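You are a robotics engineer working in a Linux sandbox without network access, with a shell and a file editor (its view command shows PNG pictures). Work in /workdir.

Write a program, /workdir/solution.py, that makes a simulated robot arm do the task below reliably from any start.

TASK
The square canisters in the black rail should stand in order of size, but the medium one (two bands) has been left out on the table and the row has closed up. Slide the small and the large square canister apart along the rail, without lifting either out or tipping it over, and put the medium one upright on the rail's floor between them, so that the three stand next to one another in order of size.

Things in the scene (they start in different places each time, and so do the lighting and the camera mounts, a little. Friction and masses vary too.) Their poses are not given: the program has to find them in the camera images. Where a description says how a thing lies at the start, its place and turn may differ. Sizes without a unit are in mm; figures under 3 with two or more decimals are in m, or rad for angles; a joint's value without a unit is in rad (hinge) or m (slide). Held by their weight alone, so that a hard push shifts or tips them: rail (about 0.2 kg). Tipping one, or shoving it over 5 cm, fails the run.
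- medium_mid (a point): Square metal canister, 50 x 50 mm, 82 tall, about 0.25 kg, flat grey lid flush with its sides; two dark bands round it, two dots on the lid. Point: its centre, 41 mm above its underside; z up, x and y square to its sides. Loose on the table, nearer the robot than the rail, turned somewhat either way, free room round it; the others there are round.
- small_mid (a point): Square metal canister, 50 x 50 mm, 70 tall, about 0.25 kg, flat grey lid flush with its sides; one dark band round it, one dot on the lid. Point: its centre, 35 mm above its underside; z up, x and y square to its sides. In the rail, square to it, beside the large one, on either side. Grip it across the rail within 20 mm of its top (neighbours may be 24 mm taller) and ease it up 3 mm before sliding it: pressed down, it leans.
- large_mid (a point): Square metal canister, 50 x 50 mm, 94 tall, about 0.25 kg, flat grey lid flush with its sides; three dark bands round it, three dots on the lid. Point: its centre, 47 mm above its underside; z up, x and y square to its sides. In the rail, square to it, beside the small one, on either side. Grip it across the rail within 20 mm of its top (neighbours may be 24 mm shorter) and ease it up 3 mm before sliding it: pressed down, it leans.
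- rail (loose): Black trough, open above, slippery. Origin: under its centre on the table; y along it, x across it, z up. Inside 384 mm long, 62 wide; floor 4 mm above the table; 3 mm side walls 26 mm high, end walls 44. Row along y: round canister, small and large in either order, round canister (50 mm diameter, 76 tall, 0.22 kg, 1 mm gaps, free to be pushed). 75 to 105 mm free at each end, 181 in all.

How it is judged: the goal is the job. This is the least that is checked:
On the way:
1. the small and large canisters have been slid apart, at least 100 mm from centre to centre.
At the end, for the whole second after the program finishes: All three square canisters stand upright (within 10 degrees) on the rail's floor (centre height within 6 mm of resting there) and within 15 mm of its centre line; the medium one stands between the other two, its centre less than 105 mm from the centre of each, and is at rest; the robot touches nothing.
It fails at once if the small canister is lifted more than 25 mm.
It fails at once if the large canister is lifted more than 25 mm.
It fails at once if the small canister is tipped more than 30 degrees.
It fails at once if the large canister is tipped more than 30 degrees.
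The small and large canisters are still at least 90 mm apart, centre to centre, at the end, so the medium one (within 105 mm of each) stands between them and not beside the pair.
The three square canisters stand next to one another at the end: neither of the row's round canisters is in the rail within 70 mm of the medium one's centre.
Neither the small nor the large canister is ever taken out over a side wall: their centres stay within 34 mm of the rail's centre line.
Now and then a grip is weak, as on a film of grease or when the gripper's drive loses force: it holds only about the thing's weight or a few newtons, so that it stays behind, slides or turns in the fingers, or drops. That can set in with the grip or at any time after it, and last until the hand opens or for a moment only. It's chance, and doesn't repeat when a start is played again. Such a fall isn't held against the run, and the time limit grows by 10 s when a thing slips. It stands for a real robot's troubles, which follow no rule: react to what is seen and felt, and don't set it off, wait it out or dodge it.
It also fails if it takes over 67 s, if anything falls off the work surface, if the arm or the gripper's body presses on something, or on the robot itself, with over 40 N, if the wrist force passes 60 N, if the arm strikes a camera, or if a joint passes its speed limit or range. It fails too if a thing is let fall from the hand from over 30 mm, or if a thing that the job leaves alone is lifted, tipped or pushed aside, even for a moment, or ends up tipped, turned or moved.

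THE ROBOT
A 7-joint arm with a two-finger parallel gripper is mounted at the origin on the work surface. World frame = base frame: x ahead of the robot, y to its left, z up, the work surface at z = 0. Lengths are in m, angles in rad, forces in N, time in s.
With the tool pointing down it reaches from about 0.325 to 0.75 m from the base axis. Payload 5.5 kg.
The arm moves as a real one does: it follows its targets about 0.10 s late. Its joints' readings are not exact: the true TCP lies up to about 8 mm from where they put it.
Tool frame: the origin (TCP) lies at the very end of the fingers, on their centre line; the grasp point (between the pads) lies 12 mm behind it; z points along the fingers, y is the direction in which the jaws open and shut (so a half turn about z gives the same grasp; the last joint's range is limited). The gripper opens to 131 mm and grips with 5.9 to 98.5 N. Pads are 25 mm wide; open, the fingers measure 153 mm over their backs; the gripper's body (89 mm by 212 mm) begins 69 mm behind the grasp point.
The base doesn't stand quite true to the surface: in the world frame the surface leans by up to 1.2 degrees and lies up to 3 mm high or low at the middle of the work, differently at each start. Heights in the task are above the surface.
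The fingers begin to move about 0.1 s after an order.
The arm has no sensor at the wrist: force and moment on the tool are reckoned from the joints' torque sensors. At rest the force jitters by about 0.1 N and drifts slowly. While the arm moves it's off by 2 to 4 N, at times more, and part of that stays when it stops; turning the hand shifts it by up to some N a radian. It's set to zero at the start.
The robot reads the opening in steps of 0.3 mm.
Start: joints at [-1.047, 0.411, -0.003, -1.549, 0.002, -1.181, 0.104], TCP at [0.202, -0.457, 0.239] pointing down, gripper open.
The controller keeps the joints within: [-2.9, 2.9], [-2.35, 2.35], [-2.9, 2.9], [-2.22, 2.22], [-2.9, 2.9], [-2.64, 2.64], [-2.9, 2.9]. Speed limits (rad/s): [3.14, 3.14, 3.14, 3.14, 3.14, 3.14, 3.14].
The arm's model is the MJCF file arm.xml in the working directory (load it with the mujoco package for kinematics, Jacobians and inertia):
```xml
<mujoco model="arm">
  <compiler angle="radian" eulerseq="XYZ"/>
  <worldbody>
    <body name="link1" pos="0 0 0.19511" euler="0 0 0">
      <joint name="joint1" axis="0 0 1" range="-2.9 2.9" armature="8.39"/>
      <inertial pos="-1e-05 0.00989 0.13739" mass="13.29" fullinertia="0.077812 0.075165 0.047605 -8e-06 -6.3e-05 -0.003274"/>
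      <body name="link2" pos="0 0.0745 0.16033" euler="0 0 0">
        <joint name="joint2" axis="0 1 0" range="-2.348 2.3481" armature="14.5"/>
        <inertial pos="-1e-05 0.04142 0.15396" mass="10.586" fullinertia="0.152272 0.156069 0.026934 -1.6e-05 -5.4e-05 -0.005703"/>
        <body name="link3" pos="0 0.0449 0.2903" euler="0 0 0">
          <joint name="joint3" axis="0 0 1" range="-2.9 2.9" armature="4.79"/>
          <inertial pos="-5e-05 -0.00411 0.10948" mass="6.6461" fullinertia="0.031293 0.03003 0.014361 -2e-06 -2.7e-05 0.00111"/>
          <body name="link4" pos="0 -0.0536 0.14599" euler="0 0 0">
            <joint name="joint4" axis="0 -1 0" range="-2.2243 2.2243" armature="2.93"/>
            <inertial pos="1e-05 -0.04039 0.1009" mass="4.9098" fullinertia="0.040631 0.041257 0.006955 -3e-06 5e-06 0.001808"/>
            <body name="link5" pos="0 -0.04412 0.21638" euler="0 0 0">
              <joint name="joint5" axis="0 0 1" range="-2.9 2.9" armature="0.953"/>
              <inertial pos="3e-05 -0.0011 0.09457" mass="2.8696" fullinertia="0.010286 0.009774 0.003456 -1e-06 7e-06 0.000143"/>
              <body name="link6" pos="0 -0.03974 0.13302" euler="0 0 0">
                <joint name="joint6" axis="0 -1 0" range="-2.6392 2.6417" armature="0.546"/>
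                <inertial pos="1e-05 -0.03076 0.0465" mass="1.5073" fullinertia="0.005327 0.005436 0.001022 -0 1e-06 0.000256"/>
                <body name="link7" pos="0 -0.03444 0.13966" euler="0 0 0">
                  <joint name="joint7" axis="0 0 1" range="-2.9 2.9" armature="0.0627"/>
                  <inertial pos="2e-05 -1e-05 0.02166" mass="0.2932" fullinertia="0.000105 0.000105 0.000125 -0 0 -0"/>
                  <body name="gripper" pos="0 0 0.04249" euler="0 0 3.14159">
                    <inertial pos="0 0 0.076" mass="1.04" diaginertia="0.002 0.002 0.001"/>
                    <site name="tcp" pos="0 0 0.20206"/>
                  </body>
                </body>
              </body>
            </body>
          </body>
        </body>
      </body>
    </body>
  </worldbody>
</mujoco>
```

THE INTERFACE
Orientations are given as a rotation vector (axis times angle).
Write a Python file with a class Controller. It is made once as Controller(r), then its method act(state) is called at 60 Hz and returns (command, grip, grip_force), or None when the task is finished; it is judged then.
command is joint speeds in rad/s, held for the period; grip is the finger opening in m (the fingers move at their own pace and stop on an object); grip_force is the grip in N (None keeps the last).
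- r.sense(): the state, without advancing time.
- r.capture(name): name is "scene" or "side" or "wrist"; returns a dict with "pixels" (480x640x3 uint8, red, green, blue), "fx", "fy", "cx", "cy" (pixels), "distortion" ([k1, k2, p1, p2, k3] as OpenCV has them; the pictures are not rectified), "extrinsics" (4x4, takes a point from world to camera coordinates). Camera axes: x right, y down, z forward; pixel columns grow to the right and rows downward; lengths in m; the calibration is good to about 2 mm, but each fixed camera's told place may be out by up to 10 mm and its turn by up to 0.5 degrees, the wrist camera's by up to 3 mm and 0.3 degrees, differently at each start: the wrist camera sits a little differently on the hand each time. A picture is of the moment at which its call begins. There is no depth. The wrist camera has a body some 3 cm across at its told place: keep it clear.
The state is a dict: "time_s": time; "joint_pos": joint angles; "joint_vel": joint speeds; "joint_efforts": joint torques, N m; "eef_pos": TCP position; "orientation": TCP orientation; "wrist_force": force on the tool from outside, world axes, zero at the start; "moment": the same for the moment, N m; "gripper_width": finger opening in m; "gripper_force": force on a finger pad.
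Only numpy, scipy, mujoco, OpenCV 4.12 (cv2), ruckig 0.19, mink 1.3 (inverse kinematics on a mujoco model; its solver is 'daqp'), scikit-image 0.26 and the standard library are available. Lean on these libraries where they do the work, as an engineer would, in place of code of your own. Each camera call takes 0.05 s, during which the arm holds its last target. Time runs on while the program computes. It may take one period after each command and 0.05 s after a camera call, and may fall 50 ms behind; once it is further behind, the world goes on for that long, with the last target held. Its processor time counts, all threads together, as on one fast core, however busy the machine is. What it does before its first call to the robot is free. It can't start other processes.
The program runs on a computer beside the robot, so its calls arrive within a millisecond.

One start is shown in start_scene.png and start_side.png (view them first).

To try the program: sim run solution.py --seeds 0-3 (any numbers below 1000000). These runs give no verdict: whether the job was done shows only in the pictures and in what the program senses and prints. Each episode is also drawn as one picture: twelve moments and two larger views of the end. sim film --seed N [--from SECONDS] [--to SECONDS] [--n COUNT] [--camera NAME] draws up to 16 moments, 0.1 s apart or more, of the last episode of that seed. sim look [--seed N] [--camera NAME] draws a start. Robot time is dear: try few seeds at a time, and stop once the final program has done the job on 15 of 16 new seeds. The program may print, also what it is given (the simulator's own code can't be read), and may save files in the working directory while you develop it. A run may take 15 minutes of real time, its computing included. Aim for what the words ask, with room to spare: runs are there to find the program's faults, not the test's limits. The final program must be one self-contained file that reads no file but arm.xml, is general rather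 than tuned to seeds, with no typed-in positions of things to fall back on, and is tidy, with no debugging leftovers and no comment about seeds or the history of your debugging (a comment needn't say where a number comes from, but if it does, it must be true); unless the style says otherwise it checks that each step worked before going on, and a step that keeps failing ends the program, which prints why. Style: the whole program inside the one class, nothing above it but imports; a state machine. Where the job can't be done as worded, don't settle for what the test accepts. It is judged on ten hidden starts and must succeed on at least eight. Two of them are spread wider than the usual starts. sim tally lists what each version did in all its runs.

View /workdir/start_scene.png

View /workdir/start_side.png

```bash
cd /workdir; ls -la; sim --help; nproc; cat arm.xml | head -5
```

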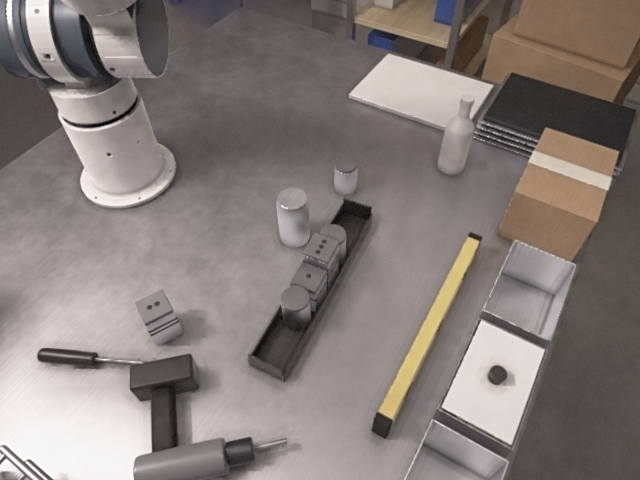

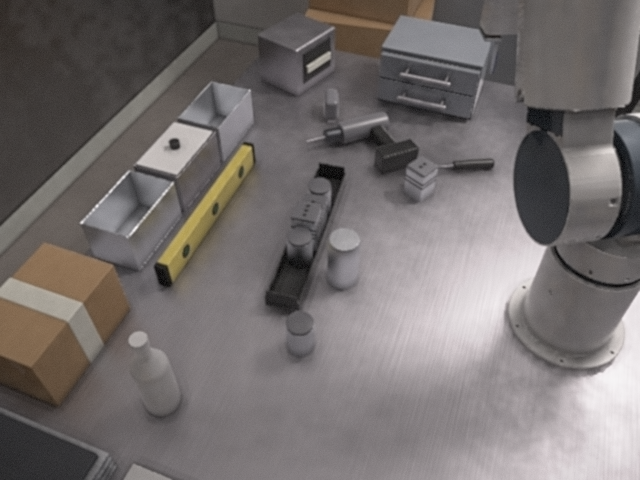

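```text
total 784
drwxr-xr-x  3 agent agent   4096 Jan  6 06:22 .
drwxr-xr-x 23 root  root    4096 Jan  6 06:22 ..
-rw-r--r--  1 agent agent   2440 Jan  1  1970 arm.xml
drwxr-xr-x  2 agent agent   4096 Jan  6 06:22 pics
-rw-r--r--  1 agent agent 389572 Jan  1  1970 start_scene.png
-rw-r--r--  1 agent agent 392990 Jan  1  1970 start_side.png
usage: sim [-h] {run,look,film,tally} ...

positional arguments:
  {run,look,film,tally}

options:
  -h, --help            show this help message and exit
4
<mujoco model="arm">
  <compiler angle="radian" eulerseq="XYZ"/>
  <worldbody>
    <body name="link1" pos="0 0 0.19511" euler="0 0 0">
      <joint name="joint1" axis="0 0 1" range="-2.9 2.9" armature="8.39"/>
```

```bash
cd /workdir; for c in run look film tally; do sim $c --help; done; ls pics; for s in 1 2 3 4 5 6; do sim look --seed $s; done; sim look --seed 1 --camera wrist
```

```text
usage: sim run [-h] [--seeds SEEDS] [--film] program

positional arguments:
  program

options:
  -h, --help     show this help message and exit
  --seeds SEEDS
  --film
usage: sim look [-h] [--seed SEED] [--camera CAMERA]

options:
  -h, --help       show this help message and exit
  --seed SEED
  --camera CAMERA
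usage: sim film [-h] [--seed SEED] [--from START] [--to STOP] [--n N]
                [--camera CAMERA]

options:
  -h, --help       show this help message and exit
  --seed SEED
  --from START
  --to STOP
  --n N
  --camera CAMERA
usage: sim tally [-h] [program]

positional arguments:
  program

options:
  -h, --help  show this help message and exit
picture: /workdir/pics/look_1.png
picture: /workdir/pics/look_2.png
picture: /workdir/pics/look_3.png
picture: /workdir/pics/look_4.png
picture: /workdir/pics/look_5.png
picture: /workdir/pics/look_6.png
picture: /workdir/pics/look_7.png
```

```bash
cd /workdir; python -c "
import cv2,numpy as np
I=[cv2.imread(f'pics/look_{i}.png') for i in range(1,8)]
print([i.shape for i in I])
cv2.imwrite('m.png',np.vstack([np.hstack(I[0:3]),np.hstack(I[3:6])]))"
```

View /workdir/m.png

View /workdir/pics/look_7.png

```text
[(480, 640, 3), (480, 640, 3), (480, 640, 3), (480, 640, 3), (480, 640, 3), (480, 640, 3), (480, 640, 3)]
```

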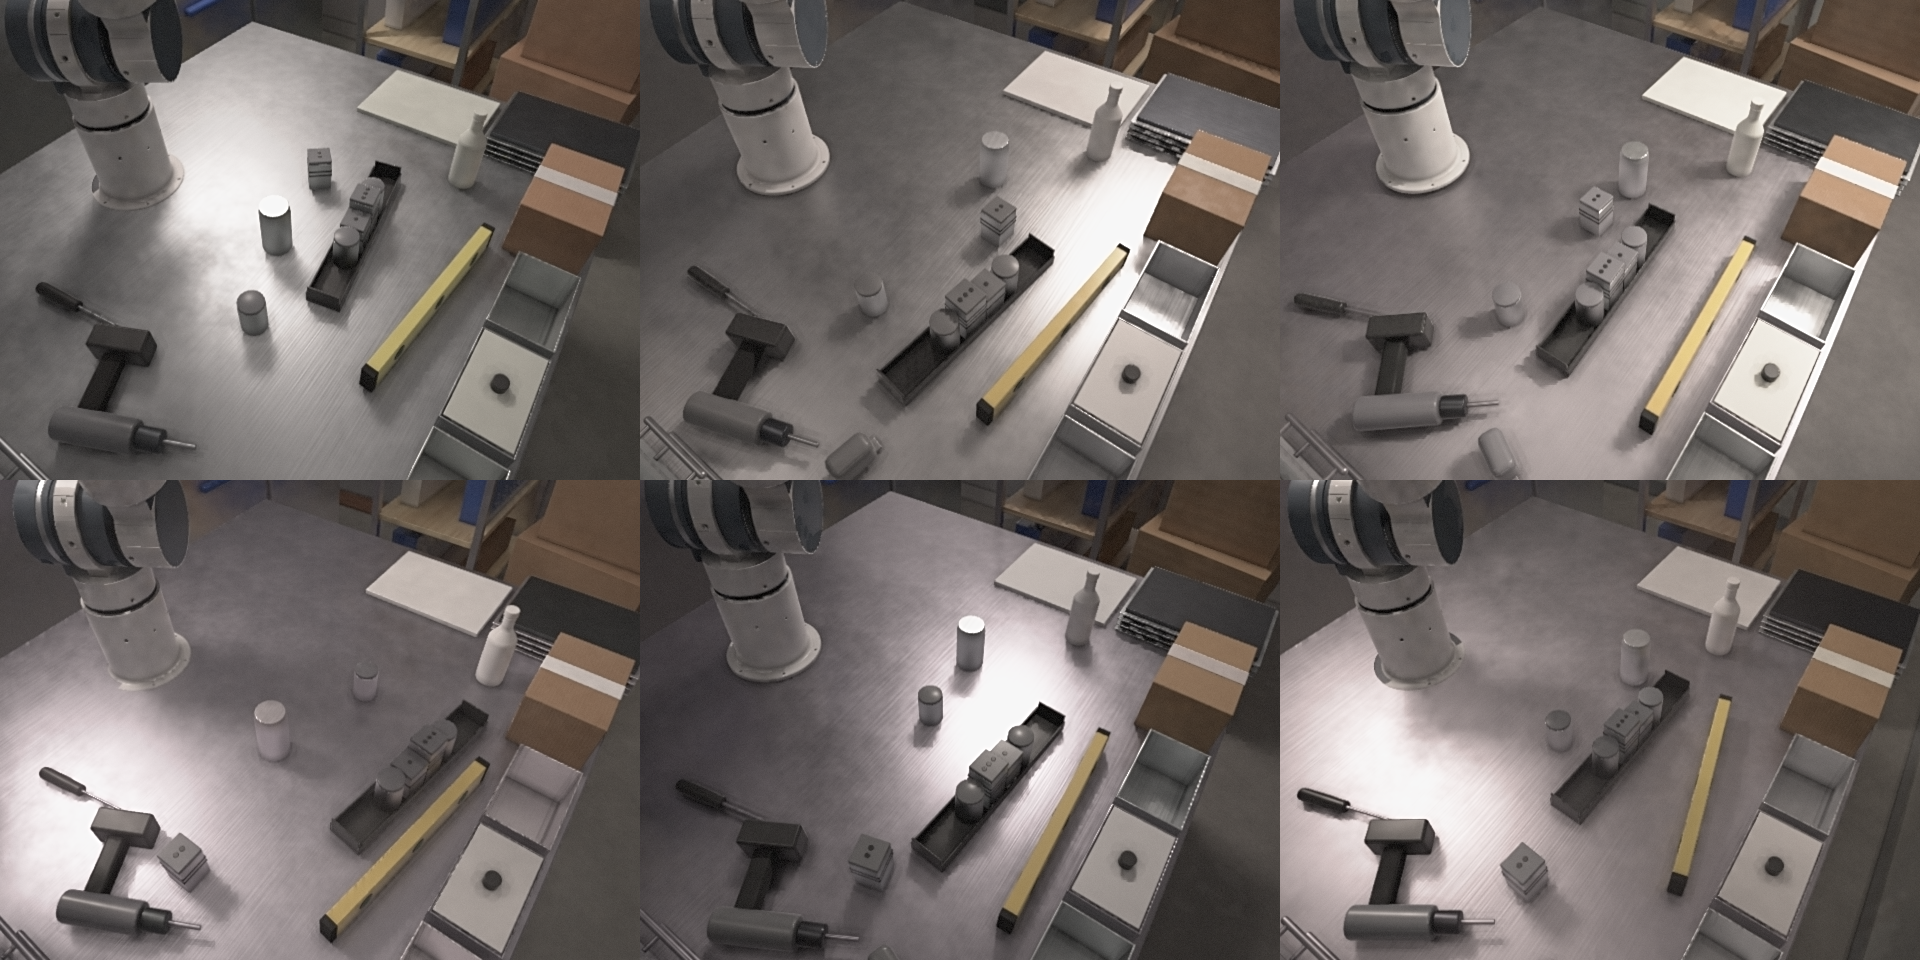

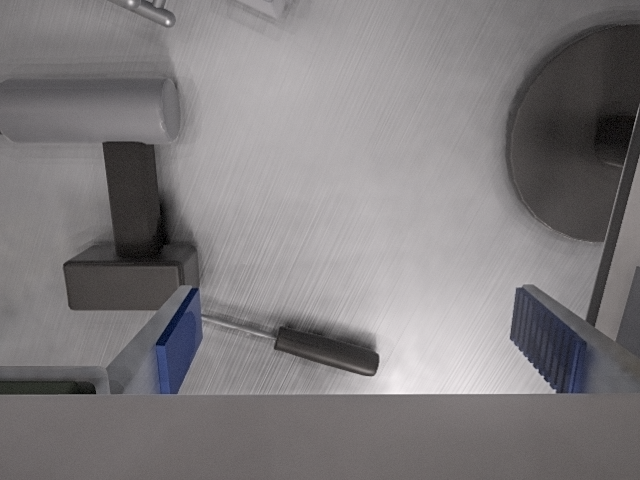

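```bash
cd /workdir; mkdir -p data; cat > probe0.py <<'E'
import numpy as np, pickle
from scipy.spatial.transform import Rotation as R
np.set_printoptions(precision=4,suppress=True)
class Controller:
    def __init__(s,r):
        st=r.sense(); print(st)
        for n in ('scene','side','wrist'):
            c=r.capture(n); T=np.linalg.inv(c['extrinsics'])
            print(n,{k:v for k,v in c.items() if k not in('pixels','extrinsics')}); print(T)
        H=np.eye(4);H[:3,:3]=R.from_rotvec(st['orientation']).as_matrix();H[:3,3]=st['eef_pos']
        print(H);print(np.linalg.inv(H)@T)
    def act(s,st): return None
E
sim run probe0.py --seeds 1
```

```text
seed 1: ran (1.45 s)
  peaks (forces smoothed over 0.04 s; joint_speed as a share of its limit): {'wrist_N': 0.62, 'joint_speed': 0.0}
  printed:
    {'time_s': 0.0, 'joint_pos': array([-1.0475,  0.4182, -0.0021, -1.556 ,  0.0028, -1.1811,  0.1039]), 'joint_vel': array([-0.0037,  0.001 ,  0.0001,  0.0004,  0.0009,  0.0018,  0.0006]), 'joint_efforts': array([  0.6709, -56.7135,  -4.473 ,  21.9646,  -1.8025,  -0.119 ,
             0.048 ]), 'eef_pos': array([ 0.2008, -0.4532,  0.2327]), 'orientation': array([-2.6261,  1.7101,  0.0179]), 'wrist_force': array([0., 0., 0.]), 'moment': array([ 0.0032, -0.0074,  0.0022]), 'gripper_force': 0.0, 'gripper_width': 0.13104}
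    scene {'fx': 484.06209881757155, 'fy': 484.06209881757155, 'cx': 317.5008502351756, 'cy': 235.9732210411377, 'distortion': array([-0.038,  0.   ,  0.   ,  0.   ,  0.   ])}
    [[ 0.8354  0.4019 -0.3748  0.8347]
     [ 0.5495 -0.6192  0.5609 -0.4871]
     [-0.0066 -0.6746 -0.7381  0.7438]
     [ 0.      0.      0.      1.    ]]
    side {'fx': 576.976773765615, 'fy': 576.976773765615, 'cx': 328.1500261145224, 'cy': 242.81012653980594, 'distortion': array([-0.039,  0.   ,  0.   ,  0.   ,  0.   ])}
    [[-0.9504 -0.2312  0.2079  0.2497]
     [-0.3109  0.6992 -0.6438  0.7711]
     [ 0.0035 -0.6765 -0.7364  0.9075]
     [ 0.      0.      0.      1.    ]]
    wrist {'fx': 467.79363010068516, 'fy': 467.79363010068516, 'cx': 310.3065143901994, 'cy': 237.7699351994697, 'distortion': array([-0.0043,  0.    ,  0.    ,  0.    ,  0.    ])}
    [[-0.9148 -0.387  -0.1154  0.254 ]
     [-0.4038  0.8764  0.2622 -0.5229]
     [-0.0004  0.2865 -0.9581  0.4138]
     [ 0.      0.      0.      1.    ]]
    [[ 0.4044 -0.9146 -0.0054  0.2008]
     [-0.9145 -0.4045  0.0127 -0.4532]
     [-0.0138 -0.0002 -0.9999  0.2327]
     [ 0.      0.      0.      1.    ]]
    [[-0.0007 -0.962  -0.2732  0.0827]
     [ 1.     -0.0006 -0.0003 -0.0205]
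     [ 0.0001 -0.2732  0.962  -0.1822]
     [ 0.      0.      0.      1.    ]]
1 run
```

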